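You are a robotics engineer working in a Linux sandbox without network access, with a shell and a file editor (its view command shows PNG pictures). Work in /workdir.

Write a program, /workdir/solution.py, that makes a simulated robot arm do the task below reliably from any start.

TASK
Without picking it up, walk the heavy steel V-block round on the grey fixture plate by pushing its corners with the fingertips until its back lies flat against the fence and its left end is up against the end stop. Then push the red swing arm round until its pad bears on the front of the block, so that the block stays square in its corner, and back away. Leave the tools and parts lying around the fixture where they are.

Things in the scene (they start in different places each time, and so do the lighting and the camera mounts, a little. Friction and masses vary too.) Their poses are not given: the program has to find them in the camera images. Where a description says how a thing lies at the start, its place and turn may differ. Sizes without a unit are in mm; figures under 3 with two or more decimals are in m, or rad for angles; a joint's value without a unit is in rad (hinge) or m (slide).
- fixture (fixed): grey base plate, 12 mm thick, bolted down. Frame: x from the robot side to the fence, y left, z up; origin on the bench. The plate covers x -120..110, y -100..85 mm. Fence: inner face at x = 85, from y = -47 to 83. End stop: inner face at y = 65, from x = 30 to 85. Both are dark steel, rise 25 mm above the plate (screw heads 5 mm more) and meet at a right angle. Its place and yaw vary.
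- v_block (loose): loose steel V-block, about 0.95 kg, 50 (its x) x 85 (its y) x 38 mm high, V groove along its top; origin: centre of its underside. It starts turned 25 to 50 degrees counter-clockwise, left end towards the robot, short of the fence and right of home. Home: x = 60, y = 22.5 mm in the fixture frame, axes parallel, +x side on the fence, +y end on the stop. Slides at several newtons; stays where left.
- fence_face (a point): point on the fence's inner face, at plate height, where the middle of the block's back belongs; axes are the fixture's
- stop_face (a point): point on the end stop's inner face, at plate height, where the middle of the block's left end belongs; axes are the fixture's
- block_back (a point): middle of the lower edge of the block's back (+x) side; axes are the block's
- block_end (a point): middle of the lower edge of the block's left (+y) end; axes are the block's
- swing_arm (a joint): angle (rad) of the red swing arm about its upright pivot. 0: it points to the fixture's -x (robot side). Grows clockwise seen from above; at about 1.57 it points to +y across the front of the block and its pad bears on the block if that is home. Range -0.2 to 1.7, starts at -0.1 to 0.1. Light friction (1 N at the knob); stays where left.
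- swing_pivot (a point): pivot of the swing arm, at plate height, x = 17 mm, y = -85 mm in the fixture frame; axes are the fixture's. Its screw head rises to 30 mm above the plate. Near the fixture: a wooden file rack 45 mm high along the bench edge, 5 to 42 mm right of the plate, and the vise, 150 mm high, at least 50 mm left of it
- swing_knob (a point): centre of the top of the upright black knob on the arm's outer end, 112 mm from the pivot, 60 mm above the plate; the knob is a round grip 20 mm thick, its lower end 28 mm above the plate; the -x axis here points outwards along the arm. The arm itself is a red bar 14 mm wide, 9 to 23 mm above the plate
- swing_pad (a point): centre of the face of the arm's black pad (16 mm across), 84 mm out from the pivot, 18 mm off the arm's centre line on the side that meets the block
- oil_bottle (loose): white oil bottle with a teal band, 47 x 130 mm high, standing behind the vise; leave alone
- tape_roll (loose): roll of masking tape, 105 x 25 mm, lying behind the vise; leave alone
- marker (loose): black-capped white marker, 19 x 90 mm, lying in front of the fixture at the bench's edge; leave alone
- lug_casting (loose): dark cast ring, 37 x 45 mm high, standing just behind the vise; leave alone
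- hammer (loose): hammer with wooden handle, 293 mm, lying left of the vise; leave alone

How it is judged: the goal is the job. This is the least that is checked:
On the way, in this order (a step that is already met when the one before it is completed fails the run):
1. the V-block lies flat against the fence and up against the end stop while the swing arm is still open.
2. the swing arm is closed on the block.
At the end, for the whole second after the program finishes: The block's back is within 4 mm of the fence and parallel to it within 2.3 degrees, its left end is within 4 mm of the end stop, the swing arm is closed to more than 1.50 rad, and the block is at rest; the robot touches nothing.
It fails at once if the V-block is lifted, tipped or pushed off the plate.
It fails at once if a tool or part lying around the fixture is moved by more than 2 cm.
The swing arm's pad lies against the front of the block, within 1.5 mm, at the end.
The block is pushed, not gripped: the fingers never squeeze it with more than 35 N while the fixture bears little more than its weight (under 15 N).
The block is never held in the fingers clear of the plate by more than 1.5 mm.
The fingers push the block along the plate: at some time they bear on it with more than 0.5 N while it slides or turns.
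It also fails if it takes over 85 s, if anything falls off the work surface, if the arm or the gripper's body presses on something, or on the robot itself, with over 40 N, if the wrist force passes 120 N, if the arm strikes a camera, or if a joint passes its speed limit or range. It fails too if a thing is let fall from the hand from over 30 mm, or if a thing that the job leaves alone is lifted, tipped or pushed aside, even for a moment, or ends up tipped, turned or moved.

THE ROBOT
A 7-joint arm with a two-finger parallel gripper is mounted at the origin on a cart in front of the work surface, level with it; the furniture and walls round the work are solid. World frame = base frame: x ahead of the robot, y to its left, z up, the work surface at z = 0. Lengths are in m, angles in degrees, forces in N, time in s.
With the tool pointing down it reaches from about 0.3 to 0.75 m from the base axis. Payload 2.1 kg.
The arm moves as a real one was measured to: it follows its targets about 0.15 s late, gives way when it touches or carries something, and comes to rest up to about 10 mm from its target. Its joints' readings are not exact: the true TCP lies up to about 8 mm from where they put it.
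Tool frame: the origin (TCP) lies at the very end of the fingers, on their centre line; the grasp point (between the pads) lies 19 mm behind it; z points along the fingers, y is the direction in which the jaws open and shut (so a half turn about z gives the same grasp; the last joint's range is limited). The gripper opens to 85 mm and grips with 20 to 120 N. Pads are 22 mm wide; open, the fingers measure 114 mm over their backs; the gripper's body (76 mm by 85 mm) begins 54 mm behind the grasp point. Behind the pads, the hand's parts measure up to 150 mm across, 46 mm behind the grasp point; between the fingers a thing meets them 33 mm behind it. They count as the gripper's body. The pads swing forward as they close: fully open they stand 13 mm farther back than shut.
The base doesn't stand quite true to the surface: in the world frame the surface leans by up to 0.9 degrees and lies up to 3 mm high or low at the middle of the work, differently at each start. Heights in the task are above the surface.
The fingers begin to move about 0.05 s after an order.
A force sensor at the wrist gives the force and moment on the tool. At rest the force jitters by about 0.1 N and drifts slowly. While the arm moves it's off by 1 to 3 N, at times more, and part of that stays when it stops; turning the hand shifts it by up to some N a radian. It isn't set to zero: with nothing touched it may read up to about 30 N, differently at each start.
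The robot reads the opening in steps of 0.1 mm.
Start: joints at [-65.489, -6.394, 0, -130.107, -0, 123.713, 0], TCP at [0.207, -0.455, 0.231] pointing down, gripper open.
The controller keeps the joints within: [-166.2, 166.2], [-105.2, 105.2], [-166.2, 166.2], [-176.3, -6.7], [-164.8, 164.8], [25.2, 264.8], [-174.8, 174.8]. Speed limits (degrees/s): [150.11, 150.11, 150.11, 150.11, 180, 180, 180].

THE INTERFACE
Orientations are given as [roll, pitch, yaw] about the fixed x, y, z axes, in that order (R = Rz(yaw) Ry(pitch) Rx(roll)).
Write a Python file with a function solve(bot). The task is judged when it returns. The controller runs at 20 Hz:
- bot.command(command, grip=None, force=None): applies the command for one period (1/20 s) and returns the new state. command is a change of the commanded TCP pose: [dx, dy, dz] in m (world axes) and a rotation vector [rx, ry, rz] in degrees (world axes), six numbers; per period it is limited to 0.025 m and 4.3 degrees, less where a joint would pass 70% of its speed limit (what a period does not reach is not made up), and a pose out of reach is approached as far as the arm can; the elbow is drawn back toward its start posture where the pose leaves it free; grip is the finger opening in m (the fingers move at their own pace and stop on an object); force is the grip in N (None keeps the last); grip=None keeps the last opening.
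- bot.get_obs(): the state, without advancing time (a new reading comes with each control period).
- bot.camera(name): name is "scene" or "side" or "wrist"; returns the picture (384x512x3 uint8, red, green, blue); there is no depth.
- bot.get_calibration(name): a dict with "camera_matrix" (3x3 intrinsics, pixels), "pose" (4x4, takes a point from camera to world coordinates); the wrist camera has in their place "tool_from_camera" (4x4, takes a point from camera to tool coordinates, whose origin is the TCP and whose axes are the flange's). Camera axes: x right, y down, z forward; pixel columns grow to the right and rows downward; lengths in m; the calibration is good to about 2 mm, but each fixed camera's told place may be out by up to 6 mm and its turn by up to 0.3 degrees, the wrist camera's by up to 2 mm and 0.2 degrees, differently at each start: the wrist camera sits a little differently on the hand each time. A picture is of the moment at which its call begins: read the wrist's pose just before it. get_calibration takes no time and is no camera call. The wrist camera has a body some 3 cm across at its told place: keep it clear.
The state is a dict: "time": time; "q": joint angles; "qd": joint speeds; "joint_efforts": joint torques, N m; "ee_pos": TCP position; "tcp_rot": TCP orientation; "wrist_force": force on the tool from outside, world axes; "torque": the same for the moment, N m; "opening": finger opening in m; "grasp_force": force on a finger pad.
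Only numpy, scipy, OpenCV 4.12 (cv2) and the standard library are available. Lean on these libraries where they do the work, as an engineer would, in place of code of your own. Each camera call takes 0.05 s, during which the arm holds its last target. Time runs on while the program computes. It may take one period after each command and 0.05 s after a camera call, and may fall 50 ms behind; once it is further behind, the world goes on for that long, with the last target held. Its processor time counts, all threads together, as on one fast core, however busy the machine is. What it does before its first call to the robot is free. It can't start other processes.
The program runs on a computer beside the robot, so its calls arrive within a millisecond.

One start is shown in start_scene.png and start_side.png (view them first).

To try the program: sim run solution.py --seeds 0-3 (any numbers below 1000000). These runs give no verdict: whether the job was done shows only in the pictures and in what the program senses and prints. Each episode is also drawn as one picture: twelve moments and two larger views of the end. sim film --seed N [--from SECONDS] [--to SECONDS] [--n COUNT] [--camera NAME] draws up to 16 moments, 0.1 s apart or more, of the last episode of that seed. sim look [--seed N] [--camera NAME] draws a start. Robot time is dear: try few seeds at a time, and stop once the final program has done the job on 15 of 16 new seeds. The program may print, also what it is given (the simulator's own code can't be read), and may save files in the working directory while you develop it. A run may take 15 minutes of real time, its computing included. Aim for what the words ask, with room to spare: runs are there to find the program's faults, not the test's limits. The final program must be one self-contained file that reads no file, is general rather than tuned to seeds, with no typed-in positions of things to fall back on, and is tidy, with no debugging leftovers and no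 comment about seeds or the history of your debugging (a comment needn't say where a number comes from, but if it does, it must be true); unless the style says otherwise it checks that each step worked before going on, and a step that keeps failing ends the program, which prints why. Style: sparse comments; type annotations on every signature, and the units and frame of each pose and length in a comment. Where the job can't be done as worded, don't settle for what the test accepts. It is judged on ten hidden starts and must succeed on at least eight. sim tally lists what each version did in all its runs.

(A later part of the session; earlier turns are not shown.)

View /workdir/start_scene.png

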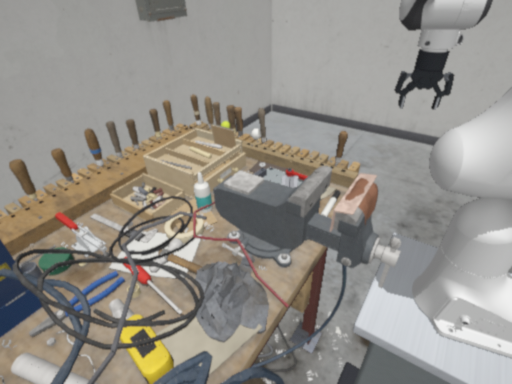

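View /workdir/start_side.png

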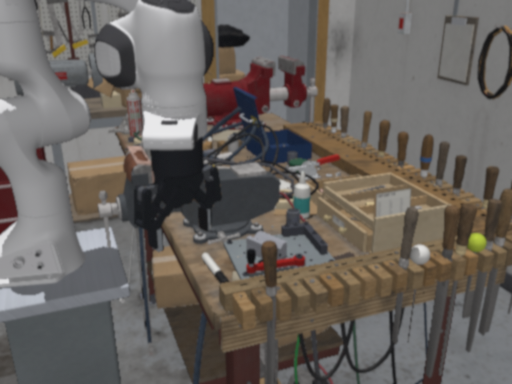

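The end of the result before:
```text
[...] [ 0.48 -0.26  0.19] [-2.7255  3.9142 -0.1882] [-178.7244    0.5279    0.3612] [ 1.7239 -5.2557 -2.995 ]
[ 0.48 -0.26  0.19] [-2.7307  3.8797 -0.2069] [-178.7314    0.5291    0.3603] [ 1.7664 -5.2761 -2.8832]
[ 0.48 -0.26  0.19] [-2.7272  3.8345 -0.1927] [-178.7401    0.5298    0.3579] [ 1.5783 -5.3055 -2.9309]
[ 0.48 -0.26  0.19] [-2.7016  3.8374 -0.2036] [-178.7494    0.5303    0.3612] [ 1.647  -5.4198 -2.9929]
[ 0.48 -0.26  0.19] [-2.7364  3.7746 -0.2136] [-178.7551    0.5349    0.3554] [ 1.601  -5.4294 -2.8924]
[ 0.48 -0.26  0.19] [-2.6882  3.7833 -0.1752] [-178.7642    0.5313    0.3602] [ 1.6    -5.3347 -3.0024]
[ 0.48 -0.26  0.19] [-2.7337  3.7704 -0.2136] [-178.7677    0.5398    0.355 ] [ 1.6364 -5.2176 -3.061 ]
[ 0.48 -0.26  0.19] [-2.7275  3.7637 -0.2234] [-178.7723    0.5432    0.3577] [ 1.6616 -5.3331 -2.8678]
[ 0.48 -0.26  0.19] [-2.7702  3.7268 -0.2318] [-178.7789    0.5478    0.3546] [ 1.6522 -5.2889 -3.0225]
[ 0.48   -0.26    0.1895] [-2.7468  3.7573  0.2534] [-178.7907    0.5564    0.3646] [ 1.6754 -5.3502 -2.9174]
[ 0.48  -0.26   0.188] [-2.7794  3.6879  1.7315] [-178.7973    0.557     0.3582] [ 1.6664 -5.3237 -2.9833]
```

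```bash
cd /workdir; sim run p2.py --seeds 3-10 | grep -v drawn; python3 -c "
import pickle,glob,cv2,numpy as np
v=[]
for k,f in enumerate(sorted(glob.glob('data/b_*'))):
    D=pickle.load(open(f,'rb')); v+=[i for o,i in D['views']]
cv2.imwrite('pics/a0.png',np.vstack([np.hstack(v[i:i+4]) for i in range(0,16,4)])[...,::-1])
"
```

View /workdir/pics/a0.png

```text
seed 3: ran (5.57 s, 0.32 s of it while the program computed)
  peaks (forces smoothed over 0.04 s; joint_speed as a share of its limit): {'wrist_N': 1.03, 'joint_speed': 0.15}
  printed:
    [(691, np.float64(0.13979255405636126), array([ 0.458 , -0.2453]), np.float64(-0.01385782916103668))]
seed 4: ran (5.53 s, 0.28 s of it while the program computed)
  peaks (forces smoothed over 0.04 s; joint_speed as a share of its limit): {'wrist_N': 1.16, 'joint_speed': 0.16}
  printed:
    [(604, np.float64(0.13860556018275813), array([ 0.5009, -0.2143]), np.float64(0.03969071152584242))]
seed 5: ran (5.38 s, 0.13 s of it while the program computed)
  peaks (forces smoothed over 0.04 s; joint_speed as a share of its limit): {'wrist_N': 1.02, 'joint_speed': 0.16}
  printed:
    [(789, np.float64(0.13732066761919995), array([ 0.4548, -0.2403]), np.float64(-0.05696585693133752))]
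seed 6: ran (5.66 s, 0.41 s of it while the program computed)
  peaks (forces smoothed over 0.04 s; joint_speed as a share of its limit): {'wrist_N': 1.12, 'joint_speed': 0.15}
  printed:
    [(673, np.float64(0.1379793253372365), array([ 0.4949, -0.2381]), np.float64(-0.037066720797188556))]
seed 7: ran (6.2 s, 0.95 s of it while the program computed)
  peaks (forces smoothed over 0.04 s; joint_speed as a share of its limit): {'wrist_N': 1.09, 'joint_speed': 0.15}
  printed:
    [(710, np.float64(0.14102299633043947), array([ 0.4818, -0.2398]), np.float64(0.04475206003619028))]
seed 8: ran (6.81 s, 1.56 s of it while the program computed)
  peaks (forces smoothed over 0.04 s; joint_speed as a share of its limit): {'wrist_N': 1.13, 'joint_speed': 0.15}
  printed:
    [(636, np.float64(0.10720085107428234), array([ 0.512 , -0.2499]), np.float64(0.1262127797433326))]
seed 9: ran (5.25 s)
  peaks (forces smoothed over 0.04 s; joint_speed as a share of its limit): {'wrist_N': 1.14, 'joint_speed': 0.16}
  printed:
    [(574, np.float64(0.1330956220876285), array([ 0.4891, -0.2221]), np.float64(-0.13212118496991468))]
seed 10: ran (5.25 s)
  peaks (forces smoothed over 0.04 s; joint_speed as a share of its limit): {'wrist_N': 1.14, 'joint_speed': 0.16}
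  printed:
    [(612, np.float64(0.13596543430778052), array([ 0.494 , -0.2284]), np.float64(-0.003378938588790193))]
8 run
```

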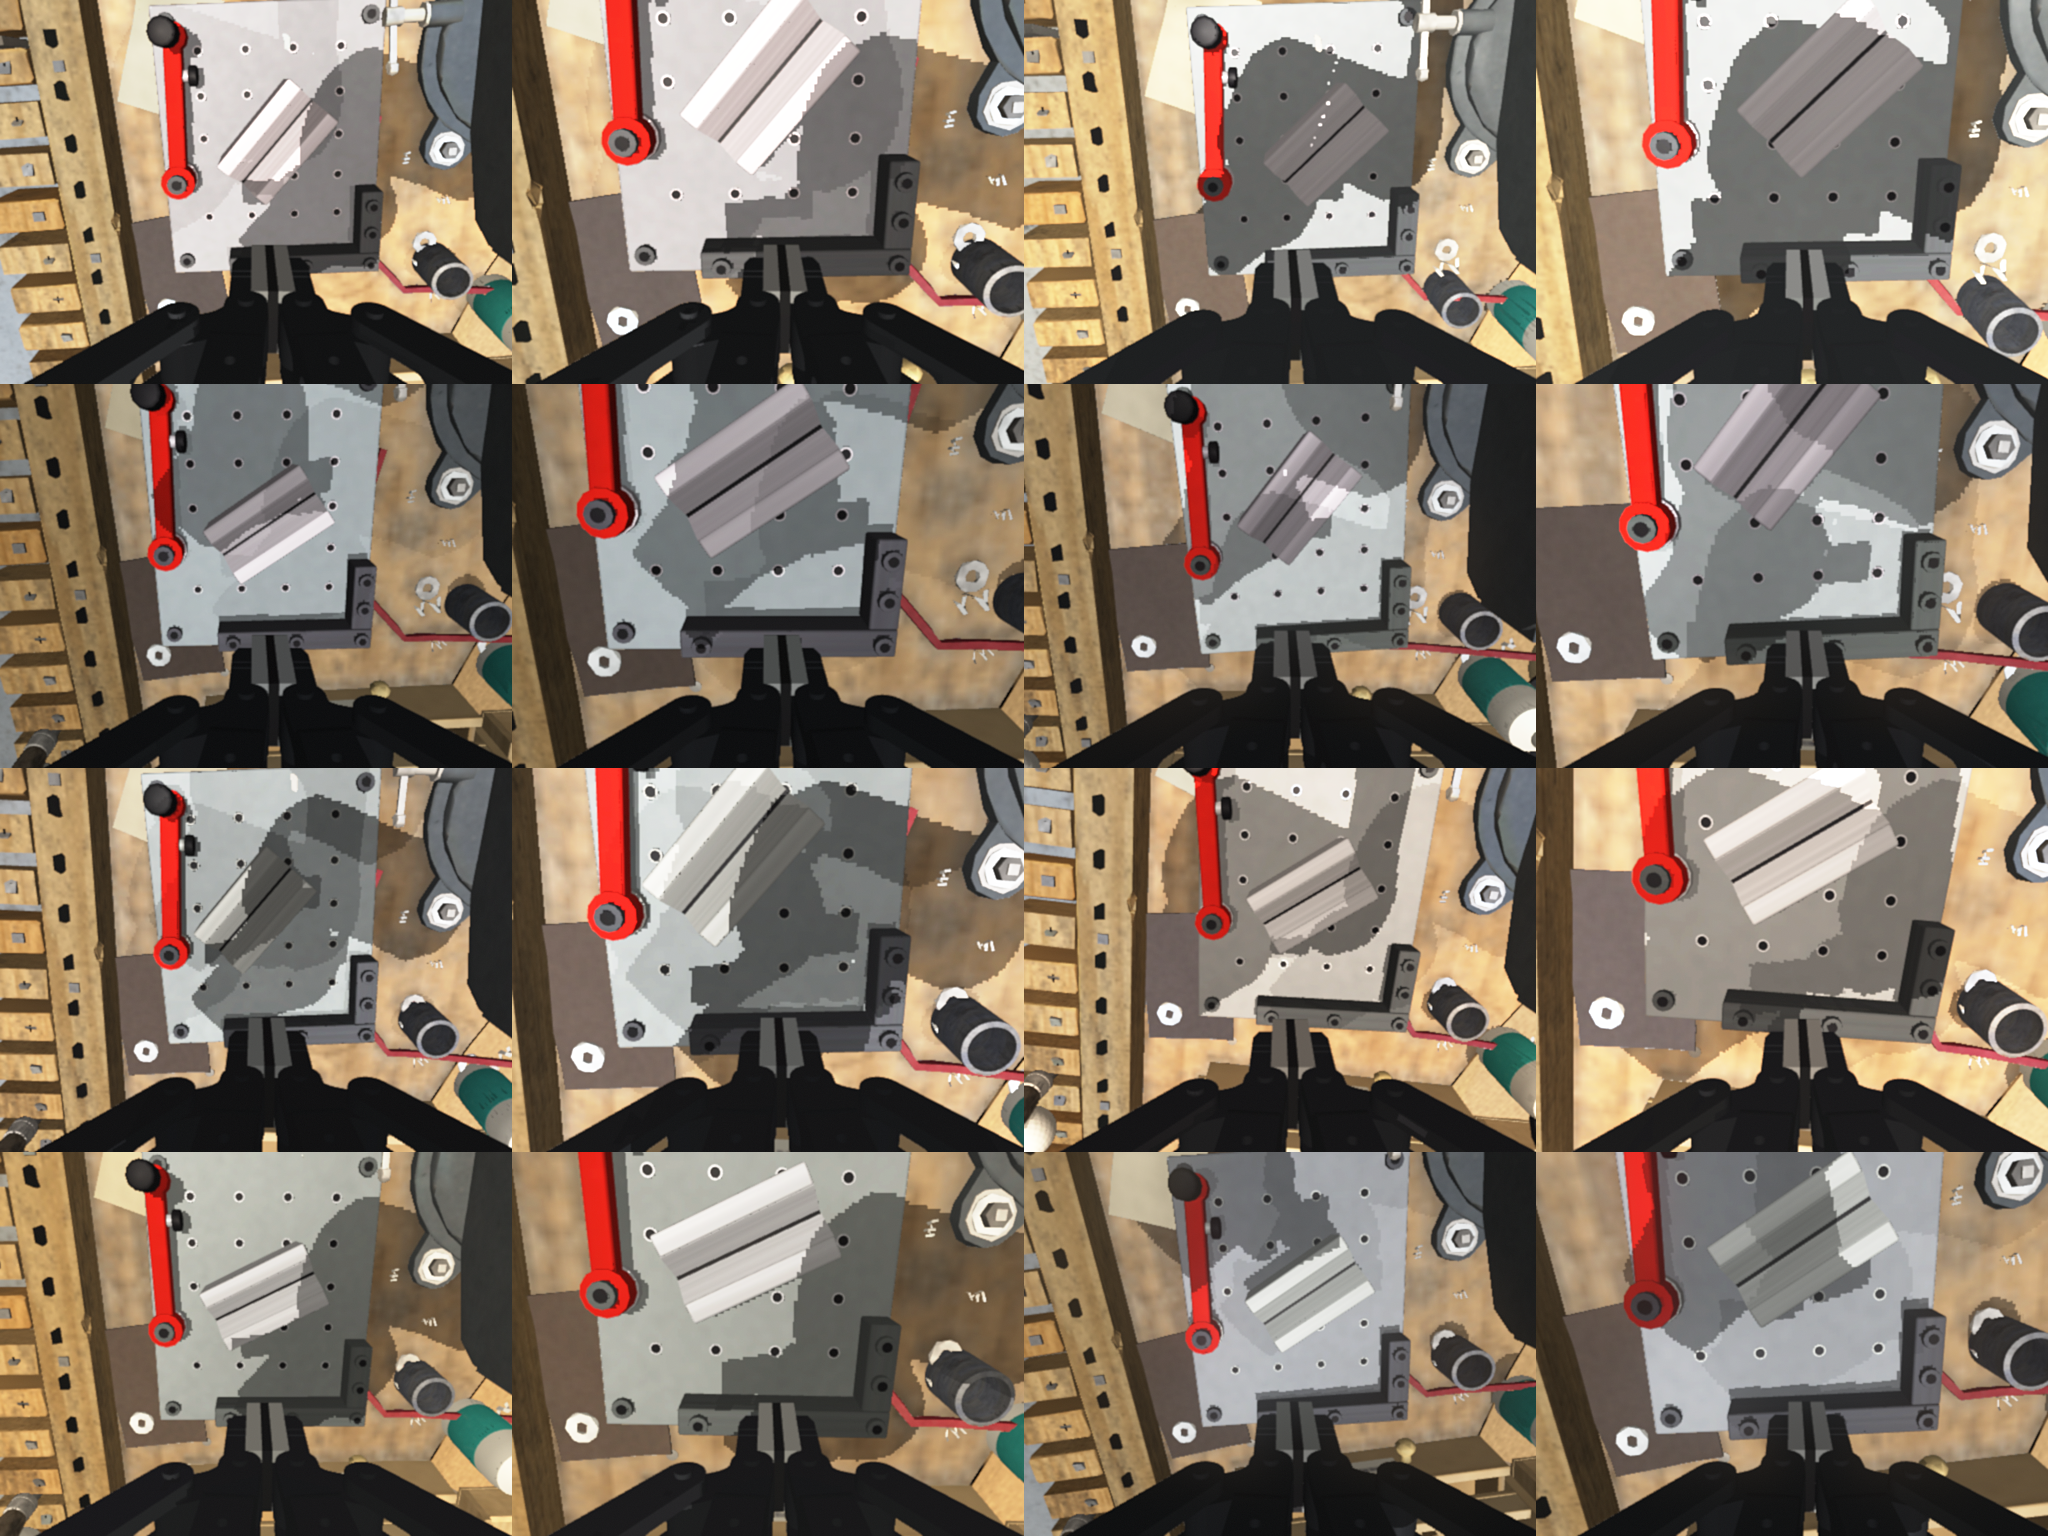

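```bash
cd /workdir; cat > vis.py <<'E'
"""Walk the V-block into the fixture's corner with the fingertips, then close the swing arm.

Lengths are in m, angles in rad, forces in N, times in s. Frames:
  world  the robot's base frame, as its joint readings give it
  plate  the fixture's frame, raised so that z = 0 is the top of the plate
  block  the V-block's frame, origin at the centre of its underside
"""
from __future__ import annotations

from collections import deque
from dataclasses import dataclass
from typing import Any, Callable

import cv2
import numpy as np
from scipy.optimize import least_squares, minimize
from scipy.spatial.transform import Rotation

Array = np.ndarray

# Fixture (m, plate frame)
PLATE_THICKNESS = 0.012
FENCE_X = 0.085
STOP_Y = 0.065
PIVOT = np.array([0.017, -0.085])
HOLES = np.array([[-0.085 + 0.035 * i, -0.065 + 0.038 * j, 0.0] for i in range(5) for j in range(4)])
HOLE_RADIUS = 0.0025

# Swing arm (m; heights above the plate)
BAR_TOP = 0.023
BAR_HALF_WIDTH = 0.007
KNOB_REACH = 0.112
KNOB_RADIUS = 0.010

# V-block (m, block frame)
HALF_X, HALF_Y, BLOCK_TOP = 0.025, 0.0425, 0.038
GROOVE_HALF_WIDTH, GROOVE_FLOOR = 0.015, 0.023


class Failure(Exception):
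    """A step that could not be done."""


def transform(rotation: Rotation, position: Array) -> Array:
    """4x4 pose; position in m, in the parent frame."""
    pose = np.eye(4)
    pose[:3, :3], pose[:3, 3] = rotation.as_matrix(), position
    return pose


def apply(pose: Array, points: Array) -> Array:
    """Points (m) taken from the pose's own frame to its parent frame."""
    return np.einsum("ij,...j->...i", pose[:3, :3], points) + pose[:3, 3]


def heading(angle: float) -> Array:
    return np.array([np.cos(angle), np.sin(angle)])


def on_block(block: Array, points: Array) -> Array:
    """Block-frame points (m) in the plate frame, for block poses [..., (x m, y m, yaw rad)]."""
    x, y, yaw = (block[..., i, None] for i in range(3))
    c, s = np.cos(yaw), np.sin(yaw)
    px, py, pz = points.T
    return np.stack(np.broadcast_arrays(x + c * px - s * py, y + s * px + c * py, pz), -1)


def sample(image: Array, pixels: Array) -> Array:
    """Bilinear samples at pixels[..., (column, row)]; zero outside the image."""
    grid = pixels.astype(np.float32).reshape(-1, pixels.shape[-2], 2)
    values = cv2.remap(image, grid, None, cv2.INTER_LINEAR)
    return values.reshape(pixels.shape[:-1] + image.shape[2:])


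@dataclass
class View:
    image: Array
    intrinsics: Array  # 3x3, pixels
    pose: Array  # 4x4 camera pose (m), in the frame that the view's points are given in

    def within(self, frame: Array) -> View:
        """The same view for points (m) given in `frame`, a 4x4 pose in the present frame."""
        return View(self.image, self.intrinsics, np.linalg.inv(frame) @ self.pose)

    def project(self, points: Array) -> Array:
        """Pixels of points (m, the view's frame)."""
        matrix = self.intrinsics @ np.linalg.inv(self.pose)[:3]
        flat = cv2.transform(np.ascontiguousarray(points, float).reshape(-1, 1, 3), matrix)[:, 0]
        return (flat[:, :2] / flat[:, 2:]).reshape(points.shape[:-1] + (2,))

    def on_plane(self, pixels: Array, height: float) -> Array:
        """Where the pixels' rays meet the plane z = height (m, the view's frame)."""
        rays = np.c_[pixels, np.ones(len(pixels))]
        rays = np.einsum("ij,nj->ni", self.pose[:3, :3] @ np.linalg.inv(self.intrinsics), rays)
        return self.pose[:3, 3] + rays * ((height - self.pose[2, 3]) / rays[:, 2:])

    def red(self) -> Array:
        r, g, b = cv2.split(self.image.astype(np.float32))
        return ((r > 45) & (r > 2.2 * g) & (r > 2.2 * b)).astype(np.uint8)

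    def log_colour(self) -> Array:
        """Log colour, in which contrast is much the same in light and in shadow."""
        return np.log(self.image.astype(np.float32) + 10)


def find_red_bars(view: View) -> list[tuple[Array, float]]:
    """Reachable red things shaped like the swing arm, best first: middle (m) and yaw (rad), world."""
    count, labels = cv2.connectedComponents(cv2.dilate(view.red(), np.ones((5, 21), np.uint8)))
    rows, columns = np.nonzero(view.red())
    points = view.on_plane(np.c_[columns, rows], PLATE_THICKNESS + BAR_TOP)[:, :2]
    bars = []
    for label in range(1, count):
        blob = points[labels[rows, columns] == label]
        if len(blob) < 40:
            continue
        centre = blob.mean(0)
        axis = np.linalg.eigh(np.cov(blob.T))[1][:, 1]
        axis *= np.sign(axis @ centre)
        along = (blob - centre) @ axis
        if 0.3 < np.linalg.norm(centre) < 0.75 and 0.06 < np.ptp(along) < 0.2:
            middle = centre + axis * (along.max() + along.min()) / 2
            bars.append((abs(np.ptp(along) - 0.135), middle, float(np.arctan2(axis[1], axis[0]))))
    return [(middle, yaw) for _, middle, yaw in sorted(bars, key=lambda bar: bar[0])]


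def guess_plate(view: View) -> Array | None:
    """Rough plate pose (4x4, m, world) from the swing arm: its hub is a red ring round a screw."""
    contours, tree = cv2.findContours(view.red(), cv2.RETR_CCOMP, cv2.CHAIN_APPROX_NONE)
    height = PLATE_THICKNESS + BAR_TOP
    for i in sorted(range(len(contours)), key=lambda i: -cv2.contourArea(contours[i])):
        parent = tree[0, i, 3]
        if parent < 0:
            continue
        screw = view.on_plane(contours[i][:, 0], height)[:, :2]
        hub = screw.mean(0)
        outline = view.on_plane(contours[parent][:, 0], height)[:, :2] - hub
        bar = outline[np.abs(np.linalg.norm(outline, axis=1) - 0.06) < 0.03]
        if 0.005 < np.linalg.norm(screw - hub, axis=1).mean() < 0.012 and len(bar) > 20:
            turn = Rotation.from_euler("z", np.arctan2(-bar[:, 1].mean(), -bar[:, 0].mean()))
            return transform(turn, np.r_[hub, PLATE_THICKNESS] - turn.apply([*PIVOT, 0]))
    return None


def find_holes(view: View) -> Array:
    """Pixels of small dark round spots on the plate, for a view in the (rough) plate frame."""
    step = 0.0005  # m per cell
    x, y = np.meshgrid(np.arange(-0.12, 0.09, step), np.arange(-0.10, 0.09, step), indexing="ij")
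    pixels = view.project(np.stack([x, y, np.zeros_like(x)], -1))
    flat = sample(view.log_colour().mean(2), pixels)
    core = cv2.GaussianBlur(flat, (0, 0), 1.5)
    ring = np.zeros((17, 17), np.uint8)
    cv2.circle(ring, (8, 8), 8, 1)
    surround = cv2.erode(core, ring)
    depth = surround - core
    spots = []
    for i, j in np.argwhere((depth > 0.15) & (depth == cv2.dilate(depth, np.ones((15, 15))))):
        if 8 <= i < flat.shape[0] - 8 and 8 <= j < flat.shape[1] - 8:
            window = np.s_[i - 7:i + 8, j - 7:j + 8]
            weight = np.clip((surround[i, j] - flat[window]) / depth[i, j] - 0.3, 0, 0.4)
            spots.append(np.average(pixels[window].reshape(-1, 2), 0, weight.ravel()))
    return np.reshape(spots, (-1, 2))


def fit_plate(view: View, guess: Array) -> Array | None:
    """Plate pose (4x4, m, world) that puts its hole grid on the holes seen, starting from `guess`."""
    local = view.within(guess)
    pixels = find_holes(local)
    if len(pixels) < 6:
        return None
    spots = local.on_plane(pixels, 0.0)[:, :2]
    shifts = np.arange(-0.010, 0.0101, 0.002)
    best = (-1.0, np.zeros((len(HOLES), len(spots))))
    for yaw in np.arange(-0.16, 0.161, 0.02):
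        grid = on_block(np.r_[PIVOT, yaw], HOLES - [*PIVOT, 0])[:, :2]
        gap = grid[:, None] - spots
        distance = np.hypot(gap[..., 0] + shifts[:, None, None, None], gap[..., 1] + shifts[:, None, None])
        votes = np.exp(-(distance.min(3) / 0.003) ** 2).sum(2)
        if votes.max() > best[0]:
            best = (votes.max(), distance[np.unravel_index(votes.argmax(), votes.shape)])
    matched = best[1].min(1) < 0.004
    if matched.sum() < 6:
        return None
    holes, seen = HOLES[matched], pixels[best[1].argmin(1)[matched]]

    def pose(p: Array) -> Array:
        return guess @ transform(Rotation.from_rotvec(p[3:]), p[:3])

    def residual(p: Array) -> Array:
        error = (view.project(apply(pose(p), holes)) - seen).ravel() / 0.3
        return np.r_[error, p[2] / 0.006, p[3:5] / 0.012]

    fit = least_squares(residual, np.zeros(6), x_scale=0.01)
    fit = least_squares(residual, fit.x, x_scale=0.01, loss="soft_l1")
    good = np.linalg.norm(fit.fun[:-3].reshape(-1, 2), axis=1) < 3
    #DBG
    return pose(fit.x) if good.sum() >= 6 else None


def block_edges(camera: Array, count: int) -> tuple[Array, Array]:
    """Points (m) and unit directions along the block's edges seen from `camera` (m), block frame."""
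    profile = [(-HALF_X, BLOCK_TOP), (-GROOVE_HALF_WIDTH, BLOCK_TOP), (0.0, GROOVE_FLOOR),
               (GROOVE_HALF_WIDTH, BLOCK_TOP), (HALF_X, BLOCK_TOP)]
    edges = [((x, -HALF_Y, z), (x, HALF_Y, z), count) for x, z in profile if x]
    for y in (-HALF_Y, HALF_Y):
        edges += [((a[0], y, a[1]), (b[0], y, b[1]), count // 3) for a, b in zip(profile, profile[1:])]
    for side in (-1, 1):
        if side * camera[0] > HALF_X + 0.015:
            edges.append(((side * HALF_X, -HALF_Y, 0), (side * HALF_X, HALF_Y, 0), count // 2))
        if side * camera[1] > HALF_Y + 0.015:
            edges.append(((-HALF_X, side * HALF_Y, 0), (HALF_X, side * HALF_Y, 0), count // 2))
    points, directions = [], []
    for start, end, n in edges:
        span = np.subtract(end, start)
        points.append(start + np.outer((np.arange(n) + 0.5) / n, span))
        directions.append(np.tile(span / np.linalg.norm(span), (n, 1)))
    return np.vstack(points), np.vstack(directions)


class BlockMatcher:
    """Scores block poses (x m, y m, yaw rad; plate frame) against a view in the plate frame."""

    def __init__(self, view: View, blur: float) -> None:
        self.view = view
        self.offset = 1.5 + 1.5 * blur  # pixels
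        colour = cv2.GaussianBlur(view.log_colour(), (0, 0), blur)
        self.grey = colour.mean(2)
        gx, gy = (cv2.Sobel(colour, cv2.CV_32F, d, 1 - d) * blur / 8 for d in (1, 0))
        xx, xy, yy = (gx * gx).mean(2), (gx * gy).mean(2), (gy * gy).mean(2)
        size = np.sqrt(xx + yy) + 1e-6
        # Doubled-angle gradient, saturated so that shadow edges cannot outweigh faint true ones.
        self.field = np.dstack([xx - yy, 2 * xy]) / (size * (size + 0.025))[..., None]

    def score(self, blocks: Array, edges: tuple[Array, Array]) -> Array:
        points, directions = edges
        pixels = self.view.project(on_block(blocks, points))
        tangent = self.view.project(on_block(blocks, points + 0.001 * directions)) - pixels
        tx, ty = tangent[..., 0], tangent[..., 1]
        field = sample(self.field, pixels)
        across = (field[..., 0] * (ty * ty - tx * tx) - field[..., 1] * 2 * tx * ty) / (tx * tx + ty * ty)
        return across.mean(-1) + 0.4 * self.groove(blocks)

    def groove(self, blocks: Array) -> Array:
        """Share of the groove's floor that shows as a dark line."""
        floor = np.linspace([0, -HALF_Y + 0.003, GROOVE_FLOOR], [0, HALF_Y - 0.003, GROOVE_FLOOR], 12)
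        left, middle, right = (sample(self.grey, self.view.project(on_block(blocks, floor + [dx, 0, 0])))
                               for dx in (-0.003, 0.0, 0.003))
        return np.tanh((np.minimum(left, right) - middle).clip(0) / 0.3).mean(-1)


def fit_block(view: View, guess: Array, spread: Array) -> tuple[Array, float]:
    """Block pose (x m, y m, yaw rad; plate frame) within guess +- spread, and its match score."""
    def edges_for(block: Array, count: int) -> tuple[Array, Array]:
        camera = Rotation.from_euler("z", -block[2]).apply(view.pose[:3, 3] - [*block[:2], 0])
        return block_edges(camera, count)

    steps = np.array([0.002, 0.002, 0.04])
    axes = [np.arange(g - s, g + s + 1e-9, d) for g, s, d in zip(guess, spread, steps)]
    grid = np.stack(np.meshgrid(*axes), -1).reshape(-1, 3)
    coarse, fine = BlockMatcher(view, 1.4), BlockMatcher(view, 0.8)
    lines = np.concatenate([coarse.groove(part) for part in np.array_split(grid, len(grid) // 2000 + 1)])
    grid = grid[np.argsort(-lines)[:1200]]
    ranked = grid[np.argsort(-coarse.score(grid, edges_for(guess, 9)))]
    fits = []
    for _ in range(4):
        block = ranked[0]
        edges = edges_for(block, 24)
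        for matcher, size in ((coarse, 0.5), (fine, 0.2)):
            fit = minimize(lambda p: -matcher.score(p * steps, edges), block / steps, method="Nelder-Mead",
                           options={"initial_simplex": block / steps + size * np.eye(4, 3, -1),
                                    "xatol": 0.03, "fatol": 1e-3})
            block = fit.x * steps
        fits.append((block, -float(fit.fun)))
        ranked = ranked[np.abs((ranked - ranked[0]) / steps).max(1) > 1.5]
    return max(fits, key=lambda fit: fit[1])


def fit_swing(view: View) -> float | None:
    """Swing arm angle (rad) from the red bar's top, for a view in the plate frame."""
    angles = np.arange(-0.3, 1.8, 0.002)
    out = np.c_[-np.cos(angles), np.sin(angles)][:, None]
    side = np.c_[np.sin(angles), np.cos(angles)][:, None]
    reach = np.linspace(0.025, 0.075, 25)[:, None]
    red = cv2.GaussianBlur(view.red().astype(np.float32), (0, 0), 1.0)
    cover = 0.0
    for offset in np.linspace(-BAR_HALF_WIDTH, BAR_HALF_WIDTH, 7):
        flat = PIVOT + reach * out + offset * side
        for height in (BAR_TOP, 0.009):
            points = np.dstack([flat, np.full(flat.shape[:2], height)])
            cover = cover + sample(red, view.project(points)).mean(1) / 14
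    return float(angles[np.argmax(cover)]) if np.max(cover) > 0.6 else None
E
cat > t2.py <<'E'
import pickle,glob,time,sys
src=open('vis.py').read().replace('#DBG','DBG.append((holes,seen,fit.fun[:-3]*.3,good.sum()))')
import vis; vis.DBG=[]; exec(compile(src,'vis','exec'),vis.__dict__)
from vis import *
np.set_printoptions(precision=2,suppress=True,linewidth=200)
def mk(D,o,im):
    T=transform(Rotation.from_euler('xyz',o['tcp_rot'],degrees=True),o['ee_pos'])
    return View(im,D['cal']['wrist']['camera_matrix'],T@D['cal']['wrist']['tool_from_camera'])
def draw(v,b,a,s=2):
    im=cv2.resize(v.image,None,fx=s,fy=s,interpolation=cv2.INTER_CUBIC)
    def pts(P,c):
        for p in v.project(np.array(P)): cv2.circle(im,tuple(np.round(((p+.5)*s-.5)*8).astype(int).tolist()),8,c,-1,cv2.LINE_AA,3)
    def seg(a,b,c): pts(np.linspace(a,b,15),c)
    g=(0,255,0)
    pts(HOLES,g);pts([[*PIVOT,.03]],g)
    C=[[-.12,-.1,0],[.11,-.1,0],[.11,.085,0],[-.12,.085,0]]
    for i in range(4): seg(C[i],C[i-1],g)
    for z in (0,.025): seg([.085,-.047,z],[.085,.065,z],g);seg([.03,.065,z],[.085,.065,z],g)
    if b is not None:
        cam=Rotation.from_euler("z", -b[2]).apply(v.pose[:3, 3] - [*b[:2], 0])
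        pts(on_block(b,block_edges(cam,12)[0]),(0,0,255));pts(on_block(b,np.linspace([0,-HALF_Y,GROOVE_FLOOR],[0,HALF_Y,GROOVE_FLOOR],8)),(255,0,255))
    if a is not None:
        o=np.array([-np.cos(a),np.sin(a)]);sd=np.array([np.sin(a),np.cos(a)])
        for k in(-1,1): seg([*(PIVOT+k*.007*sd),.023],[*(PIVOT+k*.007*sd+.1*o),.023],(255,255,0))
        pts([[*(PIVOT+.112*o),.06],[*(PIVOT+.084*o+.018*sd),.016]],(255,255,0))
    return im
if __name__=='__main__':
  out=[];S=[]
  for f in sorted(glob.glob('data/[ab]_*')):
    D=pickle.load(open(f,'rb'));c=D['cal']['side'];print(f,find_red_bars(View(D['side'],c['camera_matrix'],c['pose'])))
    P=None
    for o,im in D['views'][:2]:
        v=mk(D,o,im);t=time.process_time()
        P=guess_plate(v) if P is None else P
        P=fit_plate(v,P);t1=time.process_time();l=v.within(P)
        b,s=fit_block(l,np.array([0,-.005,.6]),np.array([.05,.04,.45]));t2=time.process_time();a=fit_swing(l)
        print(' P',P[:3,3]*1e3,Rotation.from_matrix(P[:3,:3]).as_euler('xyz',degrees=True),vis.DBG[-1][3],'rms %.2f'%vis.DBG[-1][2].std(),'b',b*[1e3,1e3,57.3],'%.2f'%s,'a %.3f'%a,np.array([t1-t,t2-t1,time.process_time()-t2]))
        out.append(draw(l,b,a));S.append((l,b,vis.DBG[-1]))
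  for k in range(0,20,4): cv2.imwrite(f'pics/o{k//4}.png',np.vstack([np.hstack(out[k:k+2]),np.hstack(out[k+2:k+4])])[...,::-1])
  pickle.dump(S,open('data/S.pkl','wb'))
E
python3 t2.py
```

View /workdir/pics/o1.png

```text
data/a_1799215591669355710.pkl [(array([ 0.46, -0.23]), -0.0709505449951112)]
 P [ 510.41 -148.99   14.24] [-0.09 -0.35 -6.62] 14 rms 0.16 b [-7.64 -3.22 31.73] 0.84 a -0.020 [0.08 0.46 0.03]
 P [ 510.69 -147.5    14.23] [-0.14 -0.41 -6.55] 13 rms 0.21 b [-7.32 -3.49 31.48] 0.86 a -0.016 [0.04 0.37 0.03]
data/a_1799215595851865281.pkl [(array([ 0.51, -0.26]), -0.13106984460335827)]
 P [ 546.02 -169.24   16.28] [-0.87  0.4  -0.59] 12 rms 0.08 b [-25.56 -11.05  30.57] 0.85 a 0.090 [0.06 0.4  0.03]
 P [ 546.3  -167.54   16.26] [-0.99  0.47 -0.48] 11 rms 0.12 b [-25.83 -11.14  30.56] 0.80 a 0.088 [0.05 0.39 0.03]
data/b_1799215902028442373.pkl [(array([ 0.45, -0.25]), -0.0544752032436805)]
 P [ 498.5  -160.19   14.12] [-0.19 -0.22 -2.28] 15 rms 0.14 b [-13.69  -5.93  48.63] 0.85 a 0.020 [0.07 0.4  0.02]
 P [ 498.99 -157.5    14.03] [-0.04 -0.35 -2.19] 11 rms 0.04 b [-13.97  -5.57  48.22] 0.69 a 0.010 [0.04 0.24 0.02]
data/b_1799215902342552770.pkl [(array([ 0.45, -0.25]), -0.0146101207938673)]
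 P [ 500.6  -153.35   15.02] [-0.51 -1.22 -0.1 ] 12 rms 0.60 b [-12.86   3.05  43.04] 0.81 a 0.038 [0.04 0.26 0.02]
 P [ 501.04 -150.49   15.19] [-0.99 -1.4  -0.  ] 7 rms 0.89 b [-12.64   2.73  42.31] 0.77 a 0.066 [0.04 0.25 0.02]
data/b_1799215903092263166.pkl [(array([ 0.49, -0.25]), -0.0380037833432706), (array([-0.14,  0.64]), 1.7272980010096237)]
 P [ 530.56 -166.33   20.78] [-0.67  0.04 -2.24] 15 rms 0.08 b [-5.31 -5.05 33.54] 0.93 a 0.010 [0.04 0.26 0.02]
 P [ 530.74 -163.73   21.32] [-0.8   0.49 -2.21] 7 rms 0.56 b [-5.1  -5.03 33.46] 0.76 a -0.006 [0.03 0.19 0.02]
data/b_1799215903584271689.pkl [(array([ 0.5 , -0.22]), 0.04039359909120034)]
 P [ 534.76 -131.99   18.8 ] [-0.79  0.24  4.57] 15 rms 0.27 b [-28.75  -7.35  48.7 ] 0.84 a 0.016 [0.03 0.22 0.02]
 P [ 534.79 -129.48   19.37] [-0.79  0.42  4.67] 11 rms 0.69 b [-28.32  -8.48  49.99] 0.56 a 0.008 [0.03 0.22 0.02]
data/b_1799215945852401993.pkl [(array([ 0.48, -0.25]), 0.04402628734271968)]
 P [ 520.98 -161.5    18.24] [-0.44 -0.5   3.59] 16 rms 0.17 b [-15.77 -17.69  47.48] 0.79 a 0.056 [0.04 0.32 0.02]
 P [ 521.23 -159.07   17.85] [-0.2  -1.04  3.68] 10 rms 0.58 b [-15.38 -17.88  48.25] 0.65 a 0.088 [0.03 0.26 0.03]
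data/b_1799215948349318979.pkl [(array([ 0.51, -0.26]), 0.12861551605700186)]
 P [ 530.99 -154.78   17.71] [-0.77 -0.04  2.38] 15 rms 0.11 b [ -9.18 -11.15  34.46] 0.93 a -0.108 [0.04 0.27 0.02]
Traceback (most recent call last):
  File "/workdir/t2.py", line 37, in <module>
    print(' P',P[:3,3]*1e3,Rotation.from_matrix(P[:3,:3]).as_euler('xyz',degrees=True),vis.DBG[-1][3],'rms %.2f'%vis.DBG[-1][2].std(),'b',b*[1e3,1e3,57.3],'%.2f'%s,'a %.3f'%a,np.array([t1-t,t2-t1,time.process_time()-t2]))
                                                                                                                                                                    ~~~~~~~~^~
TypeError: must be real number, not NoneType
```

```text
The path /workdir/pics/o1.png does not exist. Please provide a valid path.
```

```bash
cd /workdir; sed -i "s/'a %.3f'%a/'a',a/" t2.py; python3 t2.py | tail -9
```

View /workdir/pics/o1.png

```text
data/b_1799215948349318979.pkl [(array([ 0.51, -0.26]), 0.12861551605700186)]
 P [ 530.99 -154.78   17.71] [-0.77 -0.04  2.38] 15 rms 0.11 b [ -9.18 -11.15  34.46] 0.93 a -0.10799999999999982 [0.04 0.23 0.02]
 P [ 530.99 -152.45   17.92] [-0.72 -0.1   2.47] 9 rms 0.17 b [ -9.42 -11.36  34.31] 0.77 a None [0.03 0.24 0.02]
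data/b_1799215954558005669.pkl [(array([ 0.49, -0.24]), -0.003508831123826032)]
 P [ 536.42 -156.06   17.24] [-0.43  0.05 -1.61] 16 rms 0.17 b [-11.44  -7.68  26.24] 0.90 a -0.04999999999999977 [0.04 0.22 0.02]
 P [ 536.58 -153.5    17.47] [-0.41 -0.03 -1.55] 10 rms 0.77 b [-11.98  -8.    26.3 ] 0.71 a -0.015999999999999737 [0.04 0.34 0.02]
data/b_1799215955708578699.pkl [(array([ 0.49, -0.23]), -0.1268161047257387)]
 P [ 541.39 -146.91   17.61] [-0.97  0.09 -5.08] 14 rms 0.17 b [-13.01  -0.04  30.99] 0.81 a 0.0240000000000003 [0.04 0.29 0.03]
 P [ 541.74 -144.58   17.86] [-0.96  0.   -4.99] 10 rms 0.65 b [-13.18  -0.06  30.71] 0.73 a 0.06000000000000033 [0.04 0.35 0.03]
```

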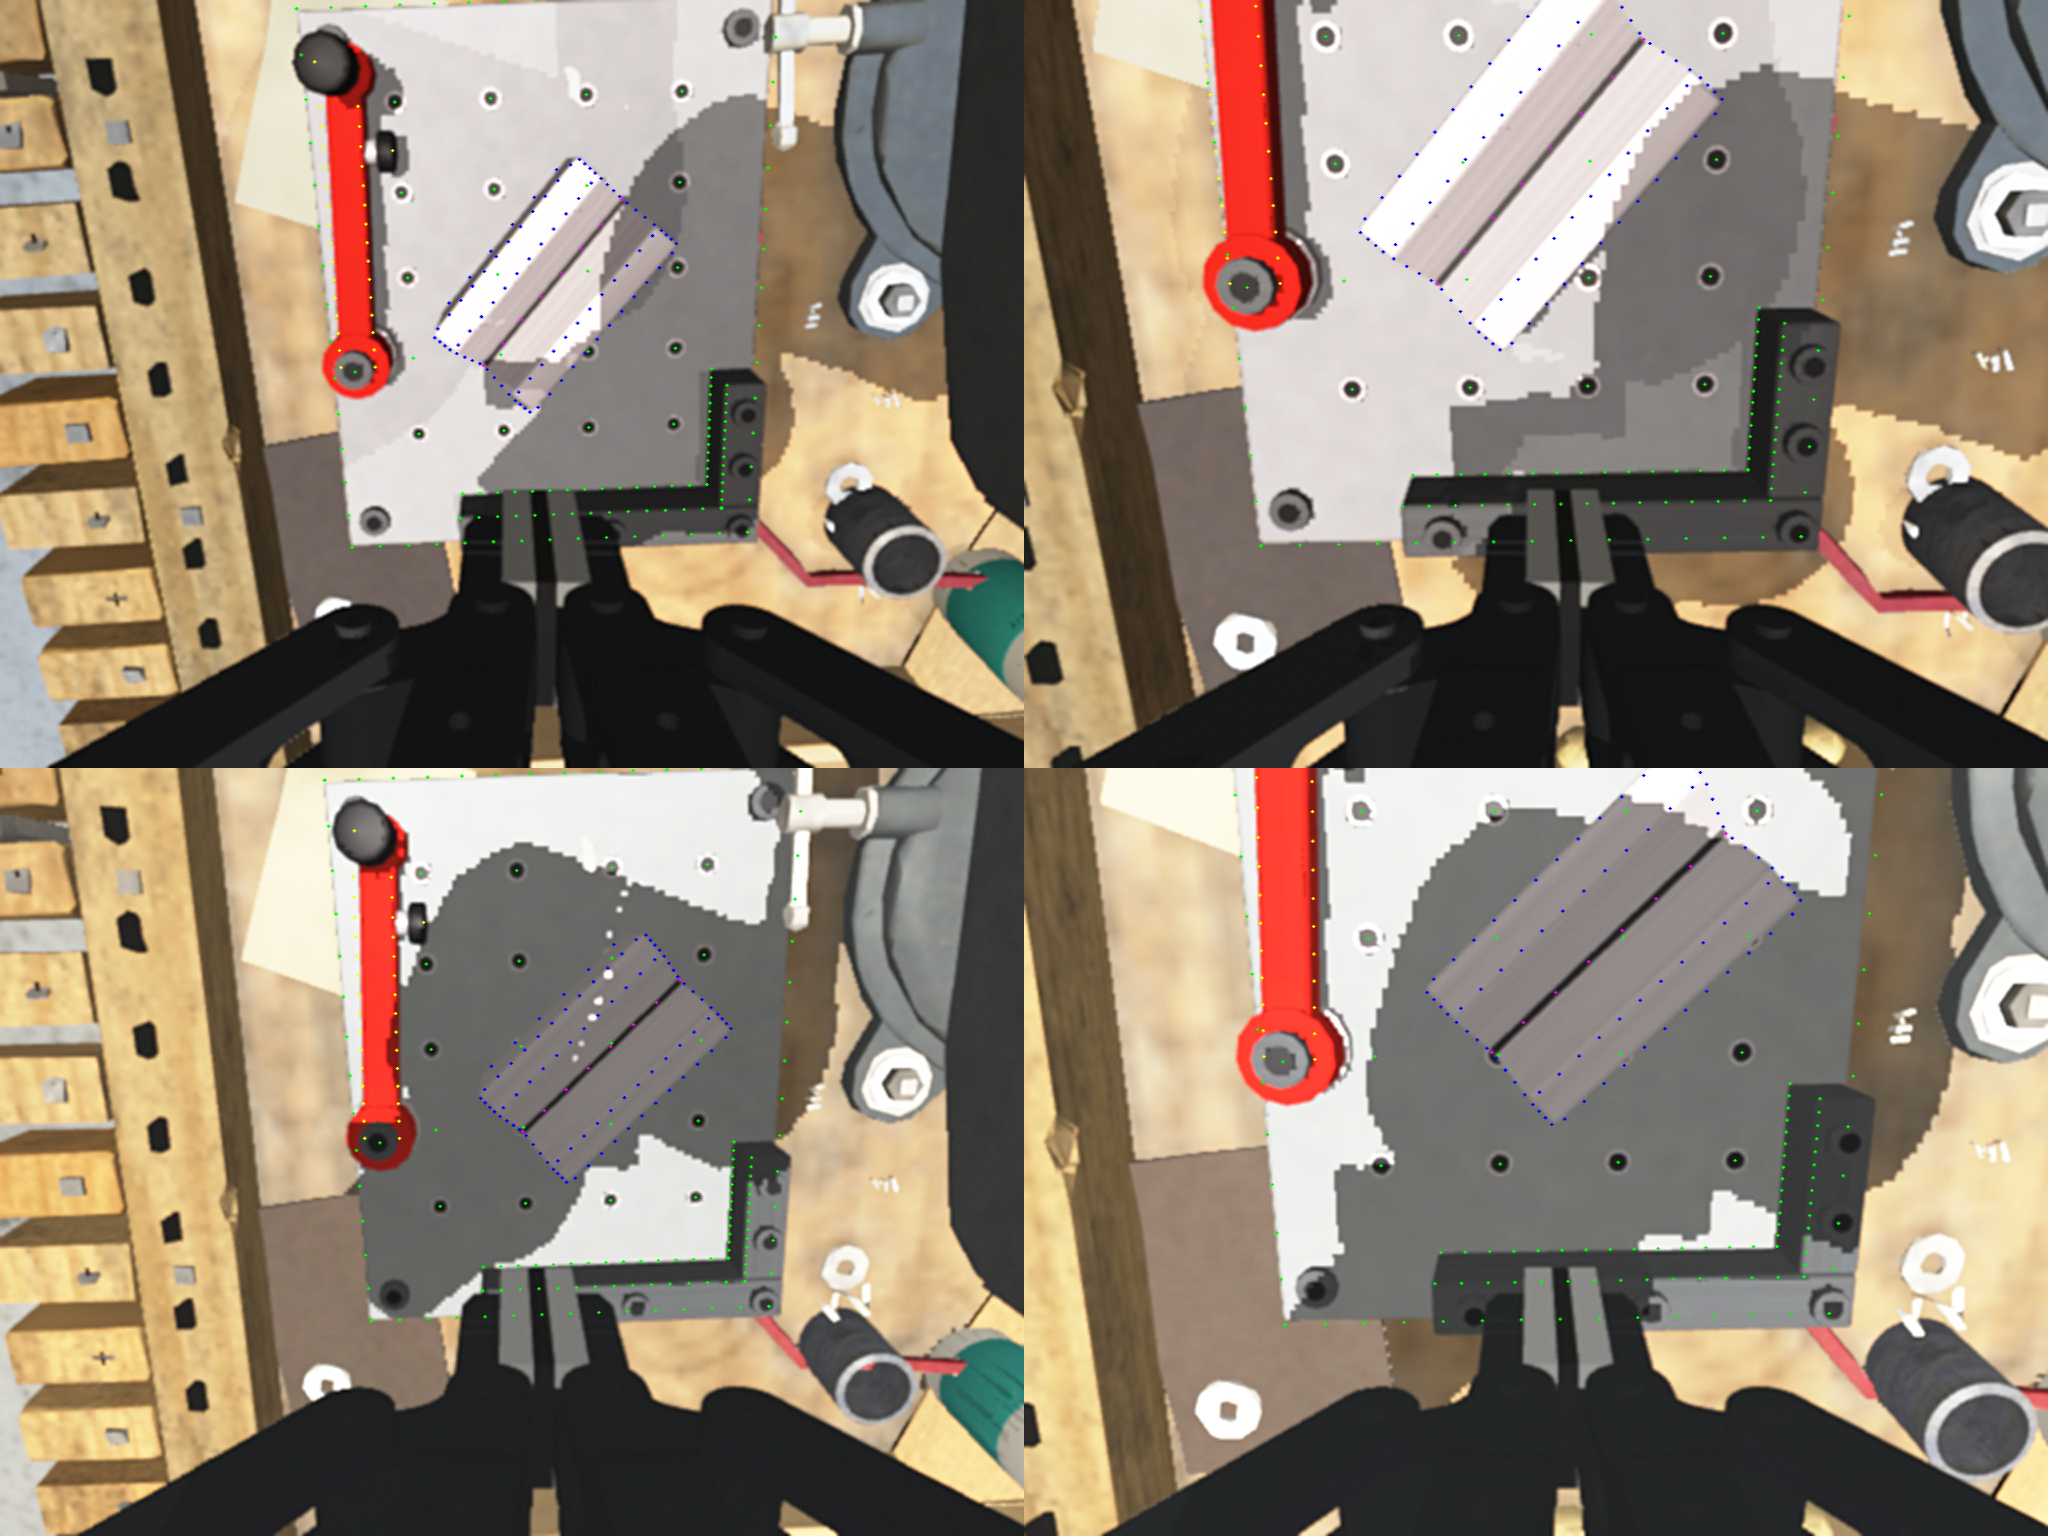

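```bash
cd /workdir; cat > t3.py <<'E'
import pickle,numpy as np,vis
S=pickle.load(open('data/S.pkl','rb'))
for g,f in [(.015,.023),(.014,.022),(.013,.025),(.013,.023),(.013,.021),(.013,.019),(.012,.026),(.012,.024),(.012,.022),(.012,.020),(.011,.022)]:
    vis.GROOVE_HALF_WIDTH,vis.GROOVE_FLOOR=g,f
    r=[vis.fit_block(l,b,np.array([.004,.004,.08])) for l,b,_ in S]
    B=np.array([x[0] for x in r])*[1e3,1e3,57.3]
    print(g,f,np.mean([x[1] for x in r]).round(3),(B[::2]-B[1::2]).std(0).round(2))
E
python3 t3.py
```

```text
0.015 0.023 0.794 [0.31 0.37 0.63]
0.014 0.022 0.839 [0.26 0.24 0.31]
0.013 0.025 0.85 [0.31 0.26 0.39]
0.013 0.023 0.83 [0.3  0.28 0.35]
0.013 0.021 0.798 [0.29 0.36 0.27]
0.013 0.019 0.758 [0.53 0.56 0.5 ]
0.012 0.026 0.792 [0.35 0.22 0.3 ]
0.012 0.024 0.782 [0.31 0.38 0.38]
0.012 0.022 0.763 [0.3  0.36 0.35]
0.012 0.02 0.733 [0.54 0.48 0.49]
0.011 0.022 0.724 [0.57 0.35 0.49]
```

```bash
cd /workdir; sed -i 's/for g,f in .*/for g,f in [(.014,.024),(.014,.025),(.014,.026),(.0135,.0245),(.0135,.0235),(.0145,.0245)]:/' t3.py; python3 t3.py
cat > ctl.py <<'E'


# Hand (m)
DT = 0.05
PAD_HALF_WIDTH = 0.011
PAD_THICKNESS = 0.0075
PUSH_HEIGHT = 0.013  # fingertips above the plate: low, so that the block slides and cannot tip
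TRAVEL_HEIGHT = 0.075  # above the plate, clear of the knob
STANDOFF = 0.009
LEAN = 0.12  # rad; the fingertips lead, so that they touch before the rest of the fingers


@dataclass
class Tip:
    """Fingertip target in the plate frame."""
    xy: Array  # m
    z: float  # m
    yaw: float  # rad, of the tool's x axis; the jaws open across it
    lean: float = 0.0  # rad, positive when the tips lead along the tool's x axis
    opening: float = 0.0  # m

    def moved(self, shift: Array | float = 0.0, z: float | None = None) -> Tip:
        """The target shifted by `shift` and put at height `z` (m, plate frame)."""
        return Tip(self.xy + shift, self.z if z is None else z, self.yaw, self.lean, self.opening)

    def pose(self) -> Array:
        """4x4 TCP pose (m, plate frame), allowing for the pads swinging back as they open."""
        rotation = Rotation.from_euler("xyz", [np.pi, -self.lean, self.yaw])
        setback = 0.013 * (self.opening / 0.085) ** 2
        return transform(rotation, np.r_[self.xy, self.z] + rotation.apply([0, 0, setback]))


class Arm:
    """Follows TCP poses (4x4, m, world), trimming out the error that joint friction leaves."""

    def __init__(self, bot: Any) -> None:
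        self.bot = bot
        self.state = bot.get_obs()
        self.goal = self.measured()
        self.sent = self.goal.copy()
        self.past = deque([self.goal] * 5, maxlen=5)
        self.trim = np.zeros(6)  # m and rad, world
        self.forces = deque([np.array(self.state["wrist_force"])] * 3, maxlen=3)
        self.bias = np.mean(self.forces, 0)
        self.opening = 0.0

    def measured(self) -> Array:
        return transform(Rotation.from_euler("xyz", self.state["tcp_rot"], degrees=True), self.state["ee_pos"])

    def force(self) -> Array:
        """Force on the tool (N, world) since it was last tared."""
        return np.mean(self.forces, 0) - self.bias

    def tare(self) -> None:
        self.bias = np.mean(self.forces, 0)

    def step(self, goal: Array) -> None:
        self.goal = goal
        self.past.append(goal)
        # The arm runs between three and four periods behind its target.
        due = blend(self.past[1], self.past[0], 0.3)
        error = np.clip(difference(due, self.measured()), -TRIM_STEP, TRIM_STEP)
        speed = np.linalg.norm(difference(goal, self.past[0]) * [1, 1, 1, 0.1, 0.1, 0.1]) / (4 * DT)
        self.trim = np.clip(self.trim + 0.2 * error / (1 + (speed / 0.08) ** 2), -TRIM_LIMIT, TRIM_LIMIT)
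        target = shifted(goal, self.trim)
        change = difference(target, self.sent)
        self.state = self.bot.command(np.r_[change[:3], np.degrees(change[3:])], grip=self.opening, force=20)
        self.sent = target
        self.forces.append(np.array(self.state["wrist_force"]))

    def follow(self, path: Callable[[float], Array], duration: float, limit: float) -> bool:
        """Follow path(0..1) for `duration` s; False if stopped by a force above `limit` N."""
        count = max(2, round(duration / DT))
        for u in np.arange(1, count + 1) / count:
            self.step(path(u))
            if np.linalg.norm(self.force()) > limit:
                return False
        return True

    def move(self, goal: Array, speed: float = 0.2, limit: float = 20.0) -> bool:
        """Straight, eased move at a mean `speed` in m/s; False if stopped by `limit` N."""
        start = self.goal
        change = difference(goal, start)
        duration = 0.2 + max(np.linalg.norm(change[:3]) / speed, np.linalg.norm(change[3:]) / 1.0)
        return self.follow(lambda u: blend(start, goal, ease(u)), duration, limit)

    def hold(self, duration: float) -> None:
        for _ in range(round(duration / DT)):
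            self.step(self.goal)

    def relax(self) -> None:
        """Take the present pose as the goal, keeping the target sent, so no load builds up."""
        self.goal = self.measured()
        self.past.extend([self.goal] * 5)
        self.trim = difference(self.sent, self.goal)

    def photo(self) -> View:
        """Wrist picture, posed in the world frame."""
        calibration = self.bot.get_calibration("wrist")
        self.state = self.bot.get_obs()
        pose = self.measured() @ calibration["tool_from_camera"]
        return View(self.bot.camera("wrist"), np.array(calibration["camera_matrix"]), pose)


TRIM_STEP = np.repeat([0.004, 0.015], 3)
TRIM_LIMIT = np.repeat([0.030, 0.06], 3)


def difference(a: Array, b: Array) -> Array:
    """Shift (m) and rotation vector (rad), in the poses' parent frame, that take pose b to pose a."""
    return np.r_[a[:3, 3] - b[:3, 3], Rotation.from_matrix(a[:3, :3] @ b[:3, :3].T).as_rotvec()]


def shifted(pose: Array, change: Array) -> Array:
    """The pose after a shift (m) and a rotation vector (rad) in its parent frame."""
    return transform(Rotation.from_rotvec(change[3:]) * Rotation.from_matrix(pose[:3, :3]),
                     pose[:3, 3] + change[:3])


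def blend(a: Array, b: Array, share: float) -> Array:
    return shifted(a, share * difference(b, a))


def ease(u: float) -> float:
    return u * u * (3 - 2 * u)
E
cat > rec.py <<'E'


import pickle as _pk, time as _tm
_solve = solve
class _Rec:
    def __init__(s,b): s.b=b; s.log=[]; s.views=[]; s.cmd=np.array(b.get_obs()['ee_pos'],float)
    def command(s,c,grip=None,force=None):
        o=s.b.command(c,grip=grip,force=force); s.cmd=s.cmd+c[:3]
        a=_A[0]; s.log.append(dict(o,cmd=s.cmd,goal=a.goal,trim=a.trim,bias=a.bias,plate=getattr(_J[0],'plate',None) if _J else None)); return o
    def camera(s,n):
        o=s.b.get_obs(); im=s.b.camera(n)
        if n=='wrist': s.views.append((o,im))
        return im
    def get_obs(s): return s.b.get_obs()
    def get_calibration(s,n): return s.b.get_calibration(n)
_A=[];_J=[]
_ai=Arm.__init__
def _ai2(s,b): _A[:]=[s]; _ai(s,b)
Arm.__init__=_ai2
_ji=Job.__init__
def _ji2(s,b): _J[:]=[s]; _ji(s,b)
Job.__init__=_ji2
def solve(bot):
    r=_Rec(bot)
    try: _solve(r)
    finally:
        n=f'data/r_{_tm.time_ns()}.pkl'; print(n)
        _pk.dump(dict(log=r.log,views=r.views,cal={'wrist':bot.get_calibration('wrist')}),open(n,'wb'))
E
cat > exp.py <<'E'


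class Job:
    def __init__(self,bot):
        self.arm=Arm(bot); self.bot=bot
    def w(self,tip): return self.plate@tip.pose()
    def look(self,x,y,z,spread):
        a=self.arm
        a.move(self.w(Tip(np.array([x,y]),z,0.)));a.hold(.4)
        v=a.photo();self.plate=fit_plate(v,self.plate);l=v.within(self.plate)
        self.block,s=fit_block(l,self.block,np.array(spread))
        print('t %.1f'%a.state['time'],'plate',self.plate[:3,3]*1e3,'block',self.block*[1e3,1e3,57.3],s,fit_swing(l))
    def turn(self,side,ang,R):
        a=self.arm;b=self.block
        def tip(t,back=0):
            c=on_block(b,np.array([[0,-side*R,0]]))[0,:2]
            bb=np.r_[c+side*R*heading(b[2]-t+np.pi/2),b[2]-t]
            p=on_block(bb,np.array([[-side*(HALF_X+PAD_HALF_WIDTH+back),side*.031,0]]))[0,:2]
            return Tip(p,PUSH_HEIGHT,bb[2]-.08,side*LEAN),bb
        s=tip(0,STANDOFF)[0]
        a.move(self.w(s.moved(z=TRAVEL_HEIGHT)));a.hold(.2);a.tare()
        print(a.move(self.w(s),.1,7));a.hold(.2);a.tare()
        a.move(self.w(tip(0)[0]),.03)
        print(a.follow(lambda u:self.w(tip(u*ang)[0]),ang*R/.025,18));a.hold(.3)
        e,bb=tip(ang,.008);print('expect',bb*[1e3,1e3,57.3])
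        a.move(self.w(e),.04);a.hold(.2);a.move(self.w(e.moved(z=TRAVEL_HEIGHT)));self.block=bb
def solve(bot):
    cv2.setNumThreads(1);np.set_printoptions(precision=1,suppress=True)
    j=Job(bot);a=j.arm;c=bot.get_calibration('side')
    mid,yaw=find_red_bars(View(bot.camera('side'),c['camera_matrix'],c['pose']))[0]
    r=Rotation.from_euler('z',yaw)
    a.move(Tip(mid+r.apply([.04,.06,0])[:2],.22,yaw).pose());a.hold(.4)
    v=a.photo();j.plate=fit_plate(v,guess_plate(v));j.block=np.array([-.01,-.005,.65])
    j.look(.04,-.005,.12,[.04,.035,.35])
    j.turn(-1,.2,.045);j.look(j.block[0]+.055,j.block[1],.11,[.02,.02,.3])
    j.turn(1,.4,.06);j.look(j.block[0]+.055,j.block[1],.11,[.02,.02,.3])
E
sed -i 's/^GROOVE_HALF_WIDTH, GROOVE_FLOOR = .*/GROOVE_HALF_WIDTH, GROOVE_FLOOR = 0.0138, 0.0245/' vis.py
cat vis.py ctl.py exp.py rec.py > dev.py; sim run dev.py --seeds 4
```

```text
0.014 0.024 0.87 [0.26 0.23 0.32]
0.014 0.025 0.876 [0.27 0.27 0.34]
0.014 0.026 0.879 [0.24 0.24 0.29]
0.0135 0.0245 0.871 [0.25 0.22 0.29]
0.0135 0.0235 0.861 [0.24 0.21 0.26]
0.0145 0.0245 0.849 [0.19 0.35 0.44]
seed 4: ran (17.53 s, 0.48 s of it while the program computed)
  peaks (forces smoothed over 0.04 s; joint_speed as a share of its limit): {'wrist_N': 2.53, 'joint_speed': 0.48}
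  printed:
    t 4.1 plate [ 535.  -130.1   19.2] block [-28.4  -7.4  48.6] 0.8414742854369592 0.04600000000000032
    True
    True
    expect [-34.9 -13.5  37.1]
    t 10.0 plate [ 534.9 -129.8   19.1] block [-34.3 -11.1  33.7] 0.8556360703860755 0.04600000000000032
    True
    True
    expect [-12.2  -2.1  10.8]
    t 16.1 plate [ 535.  -129.2   19. ] block [-15.6  -6.   -0.1] 0.85889140462255 0.04800000000000032
    data/r_1799216446502438222.pkl
seed 4 drawn, picture: /workdir/pics/film_12_4.png
1 run
```

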